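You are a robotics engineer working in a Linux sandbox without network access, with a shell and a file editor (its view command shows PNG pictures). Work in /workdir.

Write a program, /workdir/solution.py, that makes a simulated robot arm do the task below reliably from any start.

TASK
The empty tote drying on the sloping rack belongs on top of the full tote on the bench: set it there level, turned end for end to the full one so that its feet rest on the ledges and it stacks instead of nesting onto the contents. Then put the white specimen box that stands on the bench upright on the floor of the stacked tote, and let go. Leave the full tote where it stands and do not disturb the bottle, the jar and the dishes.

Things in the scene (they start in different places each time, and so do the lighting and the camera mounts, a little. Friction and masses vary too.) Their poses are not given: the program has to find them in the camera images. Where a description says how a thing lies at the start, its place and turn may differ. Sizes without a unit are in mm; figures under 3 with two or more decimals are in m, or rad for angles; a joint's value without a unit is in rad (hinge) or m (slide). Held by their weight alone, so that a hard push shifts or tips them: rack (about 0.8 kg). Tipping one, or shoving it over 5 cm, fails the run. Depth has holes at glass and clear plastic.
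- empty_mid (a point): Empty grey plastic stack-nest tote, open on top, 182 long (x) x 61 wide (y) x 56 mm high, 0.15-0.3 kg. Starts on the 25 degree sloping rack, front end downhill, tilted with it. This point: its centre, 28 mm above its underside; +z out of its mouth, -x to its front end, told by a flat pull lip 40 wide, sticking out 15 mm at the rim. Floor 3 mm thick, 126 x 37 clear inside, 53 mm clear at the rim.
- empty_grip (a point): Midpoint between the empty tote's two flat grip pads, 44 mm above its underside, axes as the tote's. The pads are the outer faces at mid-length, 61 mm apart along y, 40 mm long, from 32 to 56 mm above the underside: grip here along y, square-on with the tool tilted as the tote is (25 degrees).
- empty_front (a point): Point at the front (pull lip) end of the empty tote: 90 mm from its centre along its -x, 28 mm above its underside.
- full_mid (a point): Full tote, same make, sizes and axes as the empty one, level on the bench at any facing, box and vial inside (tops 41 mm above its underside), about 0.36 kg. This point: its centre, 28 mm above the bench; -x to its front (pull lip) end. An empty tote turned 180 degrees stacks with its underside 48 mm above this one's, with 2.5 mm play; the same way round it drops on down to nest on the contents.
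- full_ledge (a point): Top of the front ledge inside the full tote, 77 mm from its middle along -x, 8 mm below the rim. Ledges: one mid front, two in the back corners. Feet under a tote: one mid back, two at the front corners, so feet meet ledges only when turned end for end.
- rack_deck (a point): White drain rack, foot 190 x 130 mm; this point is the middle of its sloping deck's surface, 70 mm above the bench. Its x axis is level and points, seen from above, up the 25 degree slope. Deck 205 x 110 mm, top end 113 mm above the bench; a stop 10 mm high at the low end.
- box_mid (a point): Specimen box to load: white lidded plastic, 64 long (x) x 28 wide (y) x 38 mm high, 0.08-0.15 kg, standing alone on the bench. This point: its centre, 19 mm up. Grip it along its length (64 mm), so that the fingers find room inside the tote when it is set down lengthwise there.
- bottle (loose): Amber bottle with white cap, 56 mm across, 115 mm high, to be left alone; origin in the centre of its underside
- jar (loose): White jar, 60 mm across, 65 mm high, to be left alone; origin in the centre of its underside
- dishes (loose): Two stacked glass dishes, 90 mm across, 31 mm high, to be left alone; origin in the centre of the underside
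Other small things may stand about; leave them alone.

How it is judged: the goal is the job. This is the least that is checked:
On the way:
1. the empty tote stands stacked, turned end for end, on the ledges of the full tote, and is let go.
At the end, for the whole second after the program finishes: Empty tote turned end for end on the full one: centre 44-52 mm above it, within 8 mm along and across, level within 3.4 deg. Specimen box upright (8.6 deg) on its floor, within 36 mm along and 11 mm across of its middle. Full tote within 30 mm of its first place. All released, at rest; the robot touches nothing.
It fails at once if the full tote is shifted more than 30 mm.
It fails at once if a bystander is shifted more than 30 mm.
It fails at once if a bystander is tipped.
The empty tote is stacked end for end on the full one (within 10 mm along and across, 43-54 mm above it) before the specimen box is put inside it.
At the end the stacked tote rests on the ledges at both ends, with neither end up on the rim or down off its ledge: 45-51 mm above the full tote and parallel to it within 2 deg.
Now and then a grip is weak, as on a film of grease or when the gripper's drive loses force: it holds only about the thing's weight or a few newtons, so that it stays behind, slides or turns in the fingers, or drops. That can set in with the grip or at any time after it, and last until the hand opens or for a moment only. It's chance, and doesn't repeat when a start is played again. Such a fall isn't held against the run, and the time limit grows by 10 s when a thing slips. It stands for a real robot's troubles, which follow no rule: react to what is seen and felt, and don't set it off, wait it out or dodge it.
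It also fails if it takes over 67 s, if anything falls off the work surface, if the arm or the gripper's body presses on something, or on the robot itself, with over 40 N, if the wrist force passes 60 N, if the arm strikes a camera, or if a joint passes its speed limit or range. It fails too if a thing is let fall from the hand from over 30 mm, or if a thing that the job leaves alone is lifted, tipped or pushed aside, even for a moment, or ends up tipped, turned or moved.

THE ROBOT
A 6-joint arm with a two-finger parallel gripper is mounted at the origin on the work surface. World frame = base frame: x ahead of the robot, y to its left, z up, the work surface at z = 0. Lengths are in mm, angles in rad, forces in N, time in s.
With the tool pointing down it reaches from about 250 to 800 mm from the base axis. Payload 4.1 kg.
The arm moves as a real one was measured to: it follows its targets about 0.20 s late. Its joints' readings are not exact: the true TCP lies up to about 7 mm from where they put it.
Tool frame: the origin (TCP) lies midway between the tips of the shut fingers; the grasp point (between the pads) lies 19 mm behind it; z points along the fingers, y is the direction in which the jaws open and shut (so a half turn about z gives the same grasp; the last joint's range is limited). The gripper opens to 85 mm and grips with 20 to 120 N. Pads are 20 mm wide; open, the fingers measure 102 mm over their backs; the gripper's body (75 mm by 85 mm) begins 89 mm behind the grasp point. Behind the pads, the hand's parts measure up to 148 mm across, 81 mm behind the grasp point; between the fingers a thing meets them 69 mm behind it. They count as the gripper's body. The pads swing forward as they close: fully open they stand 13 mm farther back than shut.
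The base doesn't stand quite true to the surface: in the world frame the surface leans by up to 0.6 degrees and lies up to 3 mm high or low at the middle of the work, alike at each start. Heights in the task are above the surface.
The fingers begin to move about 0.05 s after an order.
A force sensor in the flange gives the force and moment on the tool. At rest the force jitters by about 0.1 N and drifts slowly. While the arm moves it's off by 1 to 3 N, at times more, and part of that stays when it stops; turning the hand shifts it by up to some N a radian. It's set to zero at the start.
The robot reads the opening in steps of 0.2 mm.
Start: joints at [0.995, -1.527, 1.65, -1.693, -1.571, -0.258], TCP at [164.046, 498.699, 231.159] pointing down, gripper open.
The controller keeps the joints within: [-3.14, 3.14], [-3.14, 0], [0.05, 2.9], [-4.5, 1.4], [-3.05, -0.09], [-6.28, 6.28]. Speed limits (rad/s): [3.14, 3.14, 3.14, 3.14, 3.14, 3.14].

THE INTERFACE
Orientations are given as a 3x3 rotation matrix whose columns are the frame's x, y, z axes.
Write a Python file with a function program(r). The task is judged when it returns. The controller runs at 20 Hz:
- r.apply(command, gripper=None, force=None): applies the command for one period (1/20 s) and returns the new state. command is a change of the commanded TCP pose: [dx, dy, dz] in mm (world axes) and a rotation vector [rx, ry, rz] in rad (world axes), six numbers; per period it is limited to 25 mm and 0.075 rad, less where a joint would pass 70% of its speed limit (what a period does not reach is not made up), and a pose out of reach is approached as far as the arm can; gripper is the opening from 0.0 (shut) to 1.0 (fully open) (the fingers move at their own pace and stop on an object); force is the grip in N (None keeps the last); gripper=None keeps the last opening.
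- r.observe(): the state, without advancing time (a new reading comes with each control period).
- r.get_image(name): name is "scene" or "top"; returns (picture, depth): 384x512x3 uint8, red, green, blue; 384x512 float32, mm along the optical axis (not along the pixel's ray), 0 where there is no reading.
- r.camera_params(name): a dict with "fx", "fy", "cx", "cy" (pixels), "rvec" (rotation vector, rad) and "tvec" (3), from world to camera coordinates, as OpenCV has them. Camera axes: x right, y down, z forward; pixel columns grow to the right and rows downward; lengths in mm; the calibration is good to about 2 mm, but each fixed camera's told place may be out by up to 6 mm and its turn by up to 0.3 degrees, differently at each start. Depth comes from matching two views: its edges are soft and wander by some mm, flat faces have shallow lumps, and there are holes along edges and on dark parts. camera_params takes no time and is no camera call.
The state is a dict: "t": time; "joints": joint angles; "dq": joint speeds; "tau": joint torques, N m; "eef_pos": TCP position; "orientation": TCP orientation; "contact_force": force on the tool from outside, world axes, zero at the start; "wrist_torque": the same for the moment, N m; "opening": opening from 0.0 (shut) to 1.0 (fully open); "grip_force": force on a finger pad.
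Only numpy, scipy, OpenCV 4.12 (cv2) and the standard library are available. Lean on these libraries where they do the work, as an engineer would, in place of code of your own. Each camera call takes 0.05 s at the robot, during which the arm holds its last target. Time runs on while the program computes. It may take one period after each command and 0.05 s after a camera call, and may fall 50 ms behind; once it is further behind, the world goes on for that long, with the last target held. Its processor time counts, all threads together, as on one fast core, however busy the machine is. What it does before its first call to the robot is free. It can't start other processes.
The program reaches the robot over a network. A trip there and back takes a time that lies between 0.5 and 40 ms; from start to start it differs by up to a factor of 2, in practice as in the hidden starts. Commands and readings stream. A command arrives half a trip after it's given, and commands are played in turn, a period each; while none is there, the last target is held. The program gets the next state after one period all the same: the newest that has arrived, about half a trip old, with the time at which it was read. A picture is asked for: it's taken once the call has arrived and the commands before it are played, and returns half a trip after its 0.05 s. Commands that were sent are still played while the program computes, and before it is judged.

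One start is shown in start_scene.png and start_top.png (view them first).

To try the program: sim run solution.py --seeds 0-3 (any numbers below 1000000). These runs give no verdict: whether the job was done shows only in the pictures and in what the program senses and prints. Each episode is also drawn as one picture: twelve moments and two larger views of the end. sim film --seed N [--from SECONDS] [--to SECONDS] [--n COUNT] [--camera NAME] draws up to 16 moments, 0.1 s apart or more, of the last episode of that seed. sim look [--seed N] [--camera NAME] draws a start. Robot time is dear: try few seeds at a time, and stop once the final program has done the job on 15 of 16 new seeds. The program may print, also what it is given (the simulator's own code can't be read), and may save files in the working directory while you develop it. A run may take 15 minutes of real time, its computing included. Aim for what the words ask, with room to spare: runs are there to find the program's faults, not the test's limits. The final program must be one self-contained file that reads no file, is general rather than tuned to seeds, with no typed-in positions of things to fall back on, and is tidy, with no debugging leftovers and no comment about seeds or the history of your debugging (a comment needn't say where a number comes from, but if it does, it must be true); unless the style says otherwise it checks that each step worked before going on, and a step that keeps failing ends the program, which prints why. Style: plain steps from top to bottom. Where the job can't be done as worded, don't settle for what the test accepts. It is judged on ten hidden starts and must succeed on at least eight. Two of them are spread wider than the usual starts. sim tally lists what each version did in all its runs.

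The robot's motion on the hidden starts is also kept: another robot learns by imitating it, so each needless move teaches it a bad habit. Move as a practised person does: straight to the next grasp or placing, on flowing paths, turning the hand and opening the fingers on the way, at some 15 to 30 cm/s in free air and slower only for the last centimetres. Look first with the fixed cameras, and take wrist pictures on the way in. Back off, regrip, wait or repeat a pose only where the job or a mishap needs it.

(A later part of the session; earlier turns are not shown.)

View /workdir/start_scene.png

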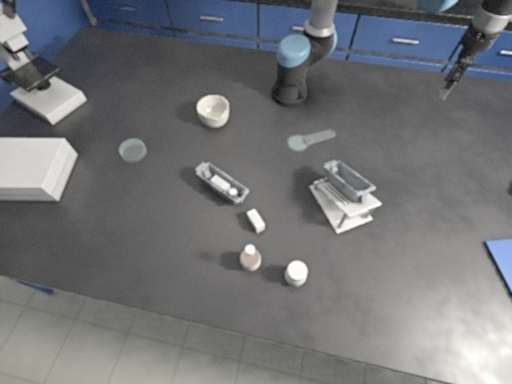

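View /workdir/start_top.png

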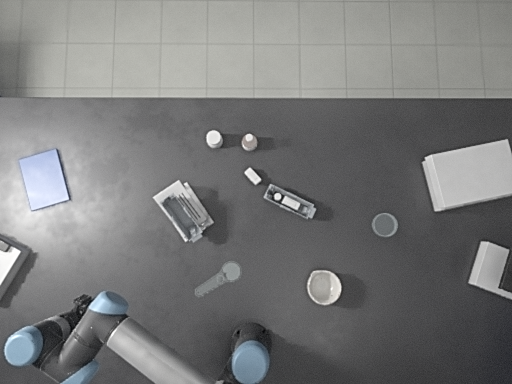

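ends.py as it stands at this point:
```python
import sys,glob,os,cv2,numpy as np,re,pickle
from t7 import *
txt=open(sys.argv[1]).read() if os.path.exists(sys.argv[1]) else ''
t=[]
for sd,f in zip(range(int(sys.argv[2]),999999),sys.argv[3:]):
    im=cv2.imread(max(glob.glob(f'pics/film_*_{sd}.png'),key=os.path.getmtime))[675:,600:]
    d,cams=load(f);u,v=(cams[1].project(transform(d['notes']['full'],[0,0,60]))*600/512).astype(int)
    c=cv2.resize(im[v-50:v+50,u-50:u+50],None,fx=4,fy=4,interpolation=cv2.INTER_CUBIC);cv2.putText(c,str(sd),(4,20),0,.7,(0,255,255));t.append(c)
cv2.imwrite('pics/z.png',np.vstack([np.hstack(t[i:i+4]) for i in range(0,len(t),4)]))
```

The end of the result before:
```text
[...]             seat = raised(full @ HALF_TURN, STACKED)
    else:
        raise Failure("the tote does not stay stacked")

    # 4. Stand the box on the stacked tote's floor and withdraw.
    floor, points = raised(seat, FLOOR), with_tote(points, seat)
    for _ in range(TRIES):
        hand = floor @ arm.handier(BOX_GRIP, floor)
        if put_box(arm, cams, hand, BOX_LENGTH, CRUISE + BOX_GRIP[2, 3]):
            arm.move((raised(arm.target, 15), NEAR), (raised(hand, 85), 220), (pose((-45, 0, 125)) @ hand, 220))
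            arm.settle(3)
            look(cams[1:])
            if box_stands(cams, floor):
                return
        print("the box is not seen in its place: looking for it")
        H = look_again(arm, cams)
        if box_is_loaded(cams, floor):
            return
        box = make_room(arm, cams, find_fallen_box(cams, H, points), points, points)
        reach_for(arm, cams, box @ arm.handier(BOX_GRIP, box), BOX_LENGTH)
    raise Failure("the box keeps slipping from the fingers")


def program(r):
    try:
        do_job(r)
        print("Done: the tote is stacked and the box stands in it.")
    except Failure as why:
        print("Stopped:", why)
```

```bash
cd /workdir; sim run solution.py --seeds 5000-5015 | grep -v -e drawn -e printed: | sed 's/(forces smoothed.*limit)//'; cat > ends2.py <<'E'
import sys,glob,os,cv2,numpy as np
t=[];d=[]
for sd in range(int(sys.argv[1]),int(sys.argv[1])+16):
    S=cv2.imread(max(glob.glob(f'pics/film_*_{sd}.png'),key=os.path.getmtime))
    c=cv2.resize(S[675:,600:][140:340,150:430],None,fx=1.7,fy=1.7,interpolation=cv2.INTER_CUBIC);cv2.putText(c,str(sd),(4,20),0,.7,(0,255,255));t.append(c)
    a,b=[cv2.cvtColor(x,6)[60:195,50:260] for x in(S[:225,:300],S[450:675,900:1200])]
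    c=cv2.resize(np.dstack([a,a,b]),None,fx=2.25,fy=2.25,interpolation=cv2.INTER_CUBIC);cv2.putText(c,str(sd),(4,20),0,.7,(0,255,255));d.append(c)
for n,t in(('z',t),('diff',d)): cv2.imwrite(f'pics/{n}.png',np.vstack([np.hstack(t[i:i+4]) for i in range(0,16,4)]))
E
python3 ends2.py 5000
```

View /workdir/pics/z.png

View /workdir/pics/diff.png

```text
seed 5000: ran (20.08 s, 0.46 s of it while the program computed)
  peaks : {'wrist_N': 17.32, 'joint_speed': 0.39}
    Done: the tote is stacked and the box stands in it.
seed 5001: ran (19.82 s, 0.55 s of it while the program computed)
  peaks : {'wrist_N': 17.35, 'joint_speed': 0.49}
    Done: the tote is stacked and the box stands in it.
seed 5002: ran (22.6 s, 0.57 s of it while the program computed)
  peaks : {'wrist_N': 15.31, 'joint_speed': 0.41}
    weak grip: gripping again
    Done: the tote is stacked and the box stands in it.
seed 5003: ran (18.62 s, 0.49 s of it while the program computed)
  peaks : {'wrist_N': 19.92, 'joint_speed': 0.49}
    Done: the tote is stacked and the box stands in it.
seed 5004: ran (18.88 s, 0.56 s of it while the program computed)
  peaks : {'wrist_N': 16.78, 'joint_speed': 0.56}
    Done: the tote is stacked and the box stands in it.
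seed 5005: ran (20.25 s, 0.63 s of it while the program computed)
  peaks : {'wrist_N': 17.36, 'joint_speed': 0.49}
    a foot caught on the rim: moving away from it
    Done: the tote is stacked and the box stands in it.
seed 5006: ran (19.56 s, 0.44 s of it while the program computed)
  peaks : {'wrist_N': 14.55, 'joint_speed': 0.38}
    Done: the tote is stacked and the box stands in it.
seed 5007: ran (20.02 s, 0.54 s of it while the program computed)
  peaks : {'wrist_N': 22.79, 'joint_speed': 0.58}
    Done: the tote is stacked and the box stands in it.
seed 5008: ran (19.91 s, 0.53 s of it while the program computed)
  peaks : {'wrist_N': 20.01, 'joint_speed': 0.6}
    Done: the tote is stacked and the box stands in it.
seed 5009: ran (21.31 s, 0.51 s of it while the program computed)
  peaks : {'wrist_N': 19.42, 'joint_speed': 0.44}
    Done: the tote is stacked and the box stands in it.
seed 5010: ran (19.29 s, 0.47 s of it while the program computed)
  peaks : {'wrist_N': 13.82, 'joint_speed': 0.47}
    Done: the tote is stacked and the box stands in it.
seed 5011: ran (19.1 s, 0.53 s of it while the program computed)
  peaks : {'wrist_N': 22.44, 'joint_speed': 0.56}
    Done: the tote is stacked and the box stands in it.
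seed 5012: ran (19.4 s, 0.45 s of it while the program computed)
  peaks : {'wrist_N': 15.03, 'joint_speed': 0.53}
    Done: the tote is stacked and the box stands in it.
seed 5013: ran (19.3 s, 0.52 s of it while the program computed)
  peaks : {'wrist_N': 11.55, 'joint_speed': 0.54}
    Done: the tote is stacked and the box stands in it.
seed 5014: ran (19.4 s, 0.53 s of it while the program computed)
  peaks : {'wrist_N': 14.43, 'joint_speed': 0.46}
    Done: the tote is stacked and the box stands in it.
seed 5015: ran (20.67 s, 0.48 s of it while the program computed)
  peaks : {'wrist_N': 23.78, 'joint_speed': 0.5}
    weak grip: gripping again
    Done: the tote is stacked and the box stands in it.
16 run
```

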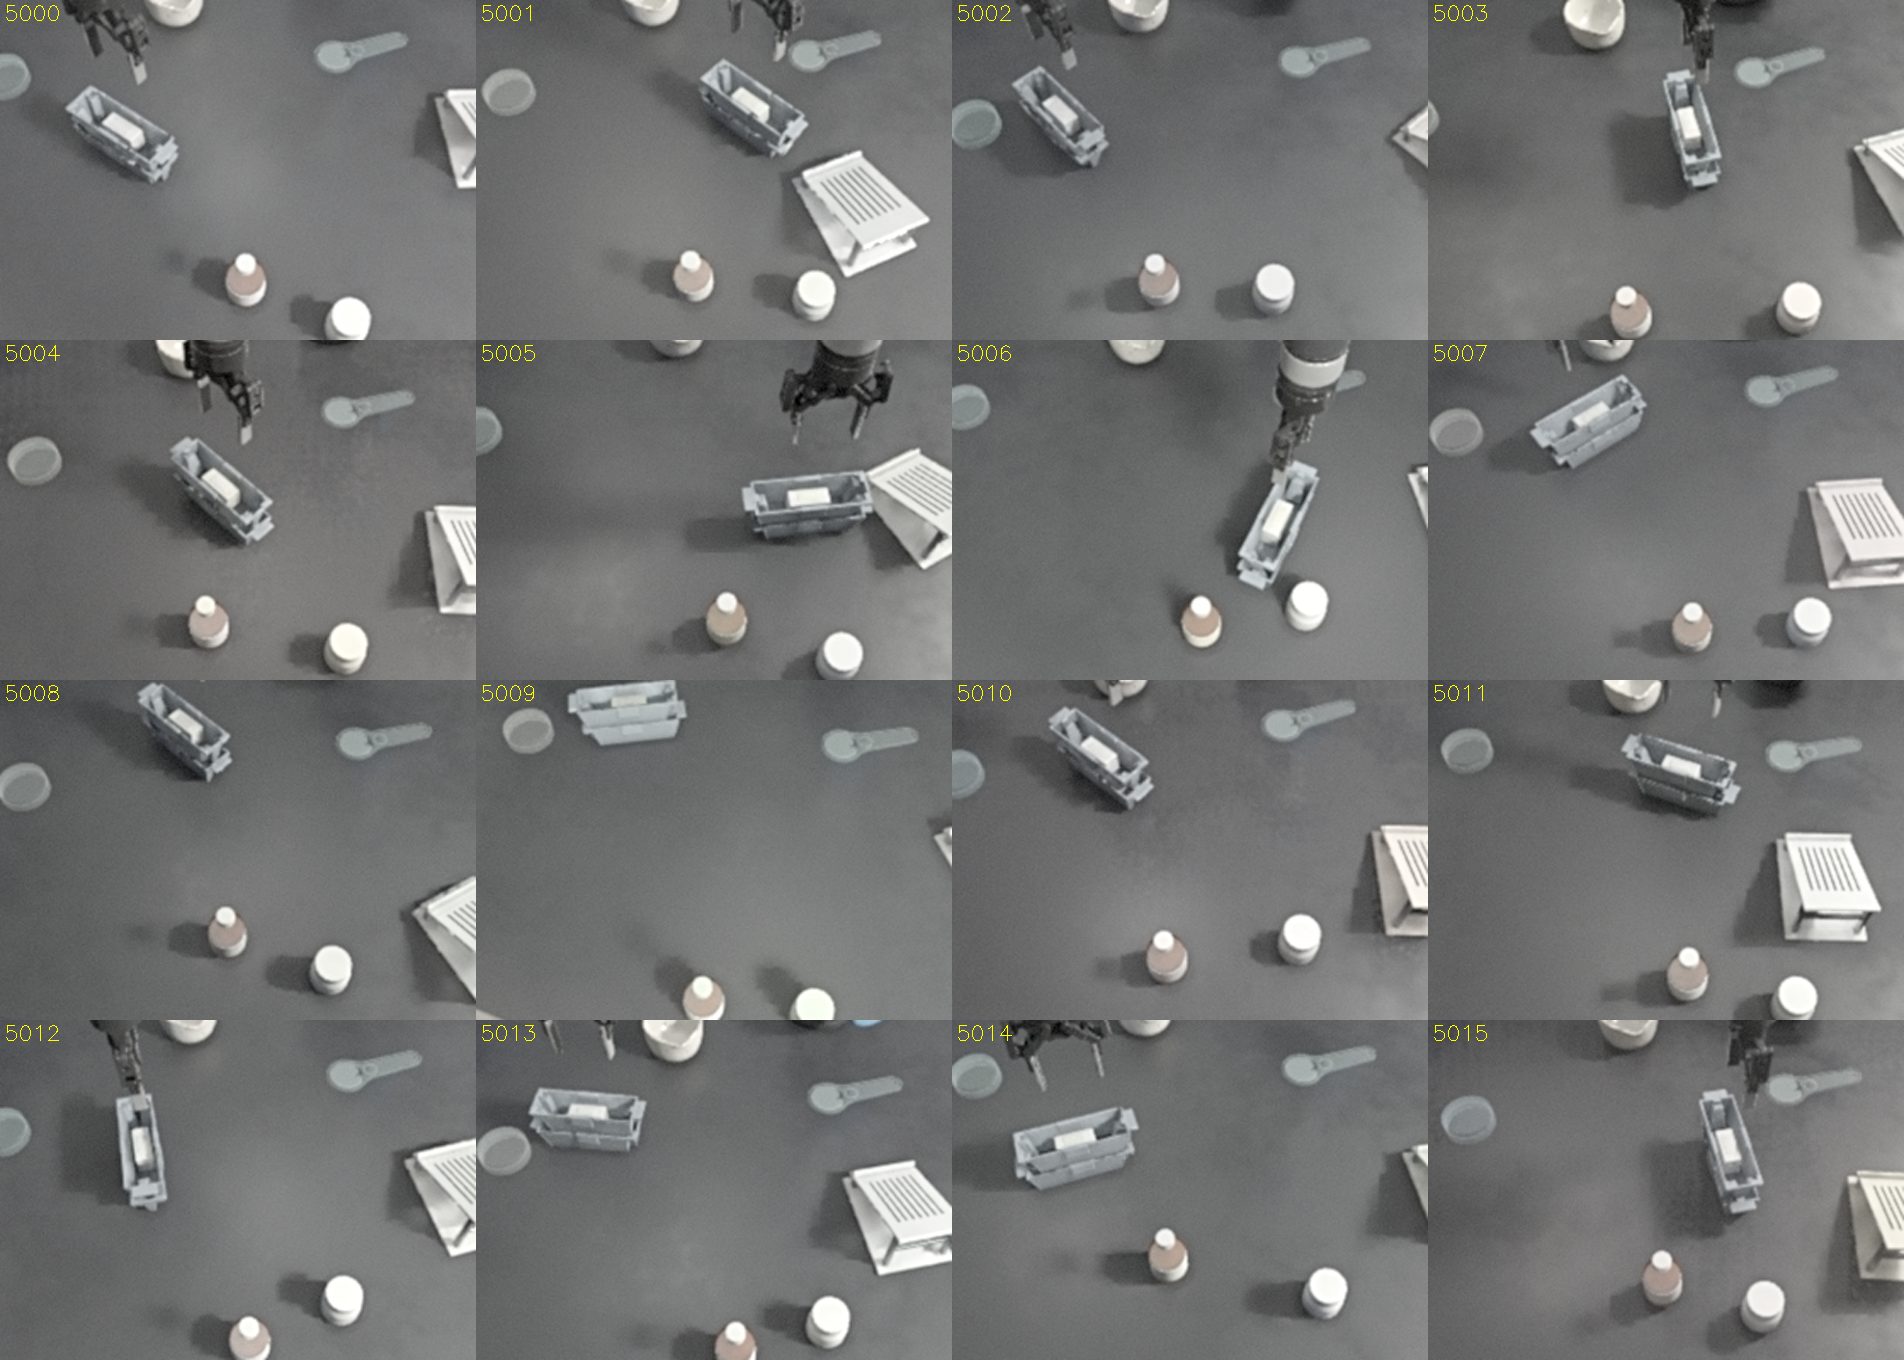

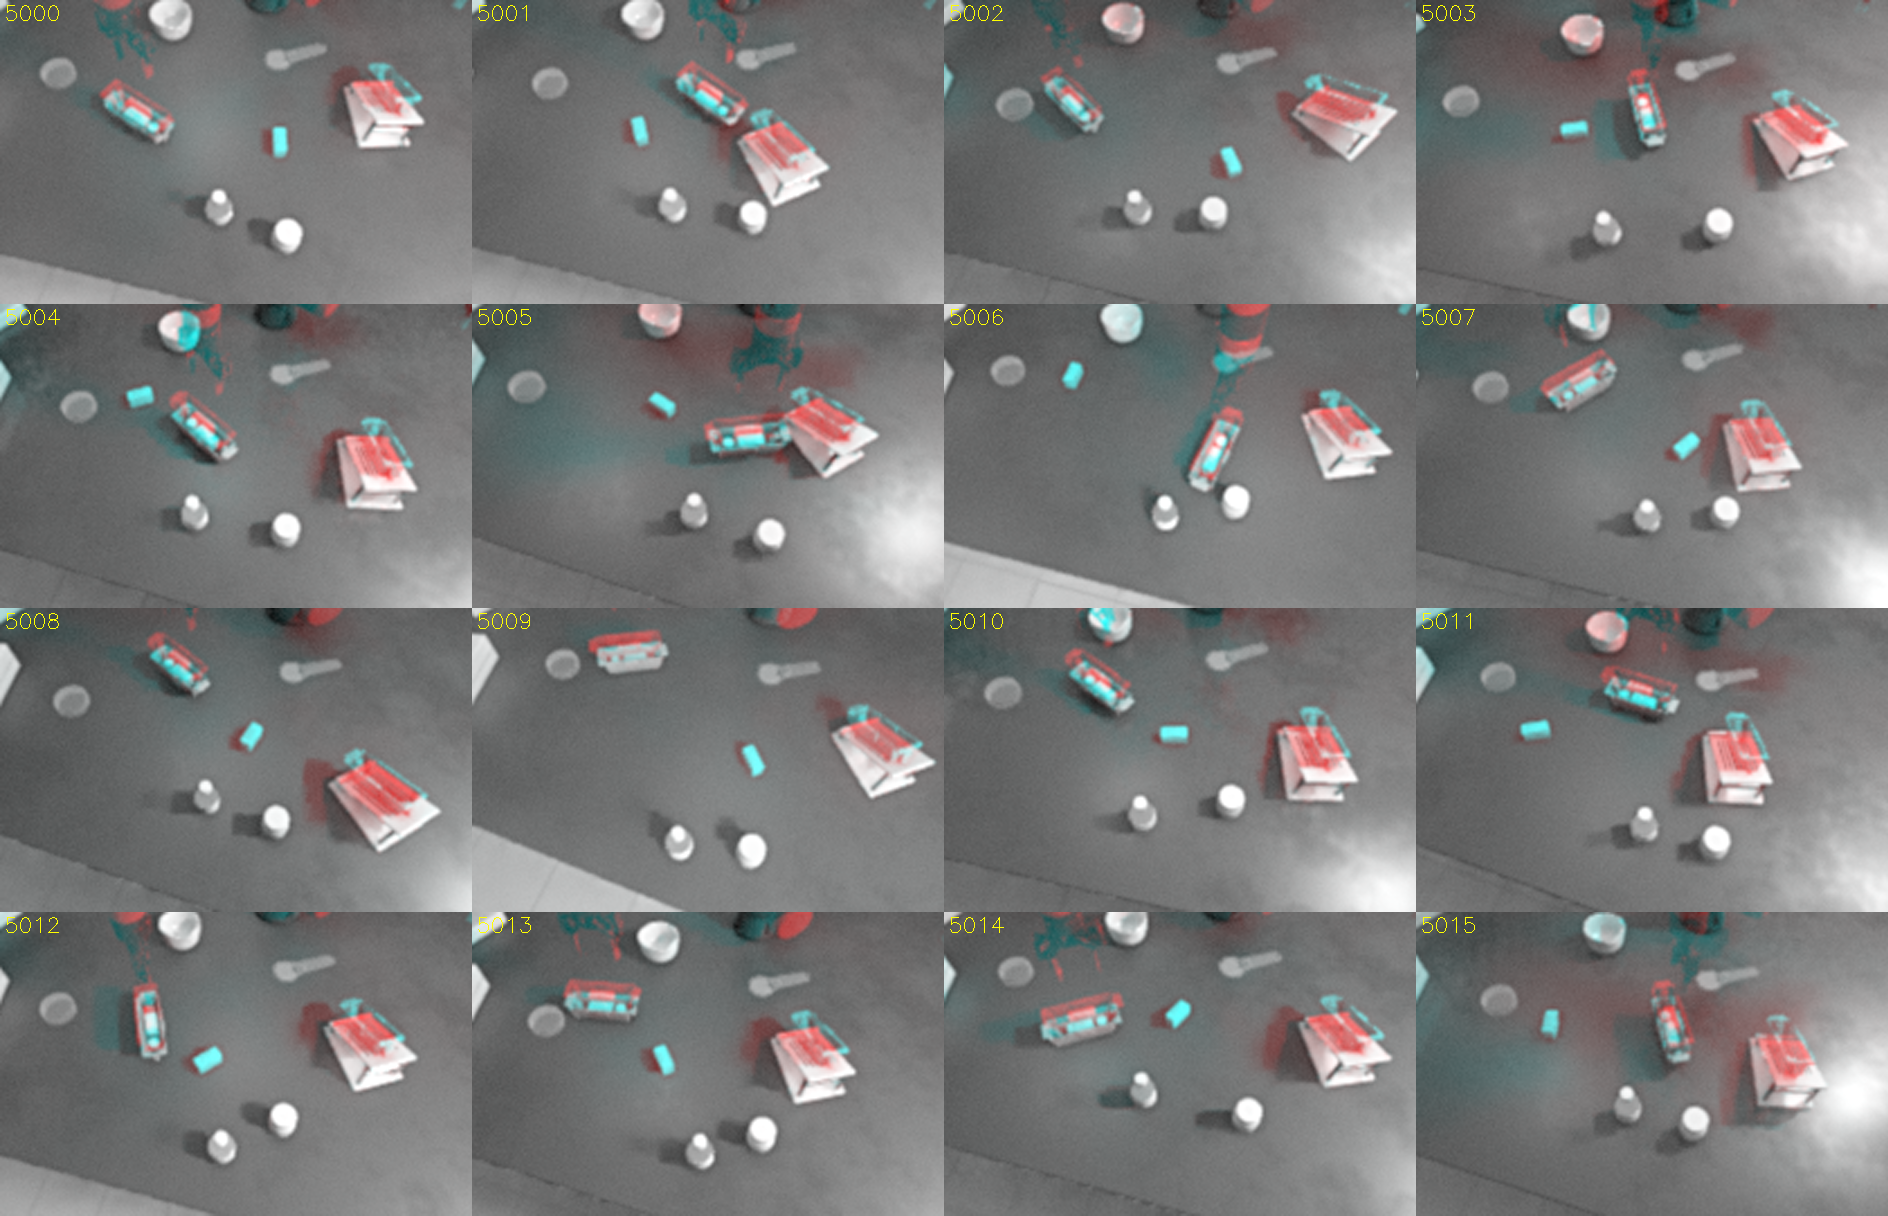

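```bash
cd /workdir; sim tally | cut -c1-220 | tail -30; grep -nE "seed|open\(|pickle" solution.py; wc -l solution.py
```

```text
version 1, cap.py: 8 runs, on seeds 0-7; peak wrist force 0 N, highest fall 0 mm, largest shift of a thing to be left alone 0 mm
version 2, cap.py: 72 runs, on seeds 8-79; peak wrist force 0 N, highest fall 0 mm, largest shift of a thing to be left alone 0 mm
version 3, probe.py: 4 runs, on seeds 0-3; peak wrist force 23 N, highest fall 0 mm, largest shift of a thing to be left alone 2 mm
version 4, run.py: 8 runs, on seeds 0-7; peak wrist force 31 N, highest fall 16 mm, largest shift of a thing to be left alone 1 mm
version 5, run.py: 8 runs, on seeds 3,22,44,100-104; peak wrist force 23 N, highest fall 0 mm, largest shift of a thing to be left alone 1 mm
version 6, run.py: 16 runs, on seeds 105-120; peak wrist force 28 N, highest fall 1 mm, largest shift of a thing to be left alone 3 mm
version 7, run.py: 6 runs, on seeds 200-205; peak wrist force 63 N, highest fall 98 mm, largest shift of a thing to be left alone 18 mm
version 8, run.py: 4 runs, on seeds 210-213; peak wrist force 29 N, highest fall 7 mm, largest shift of a thing to be left alone 2 mm
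version 9, run.py: 4 runs, on seeds 214-217; peak wrist force 23 N, highest fall 6 mm, largest shift of a thing to be left alone 2 mm
version 10, run.py: 4 runs, on seeds 218-221; peak wrist force 19 N, highest fall 143 mm, largest shift of a thing to be left alone 2 mm
version 11, run.py: 16 runs, on seeds 300-315; peak wrist force 28 N, highest fall 0 mm, largest shift of a thing to be left alone 2 mm
version 12, solution.py as it stands: 16 runs, on seeds 5000-5015; peak wrist force 24 N, highest fall 0 mm, largest shift of a thing to be left alone 1 mm
825 solution.py
```

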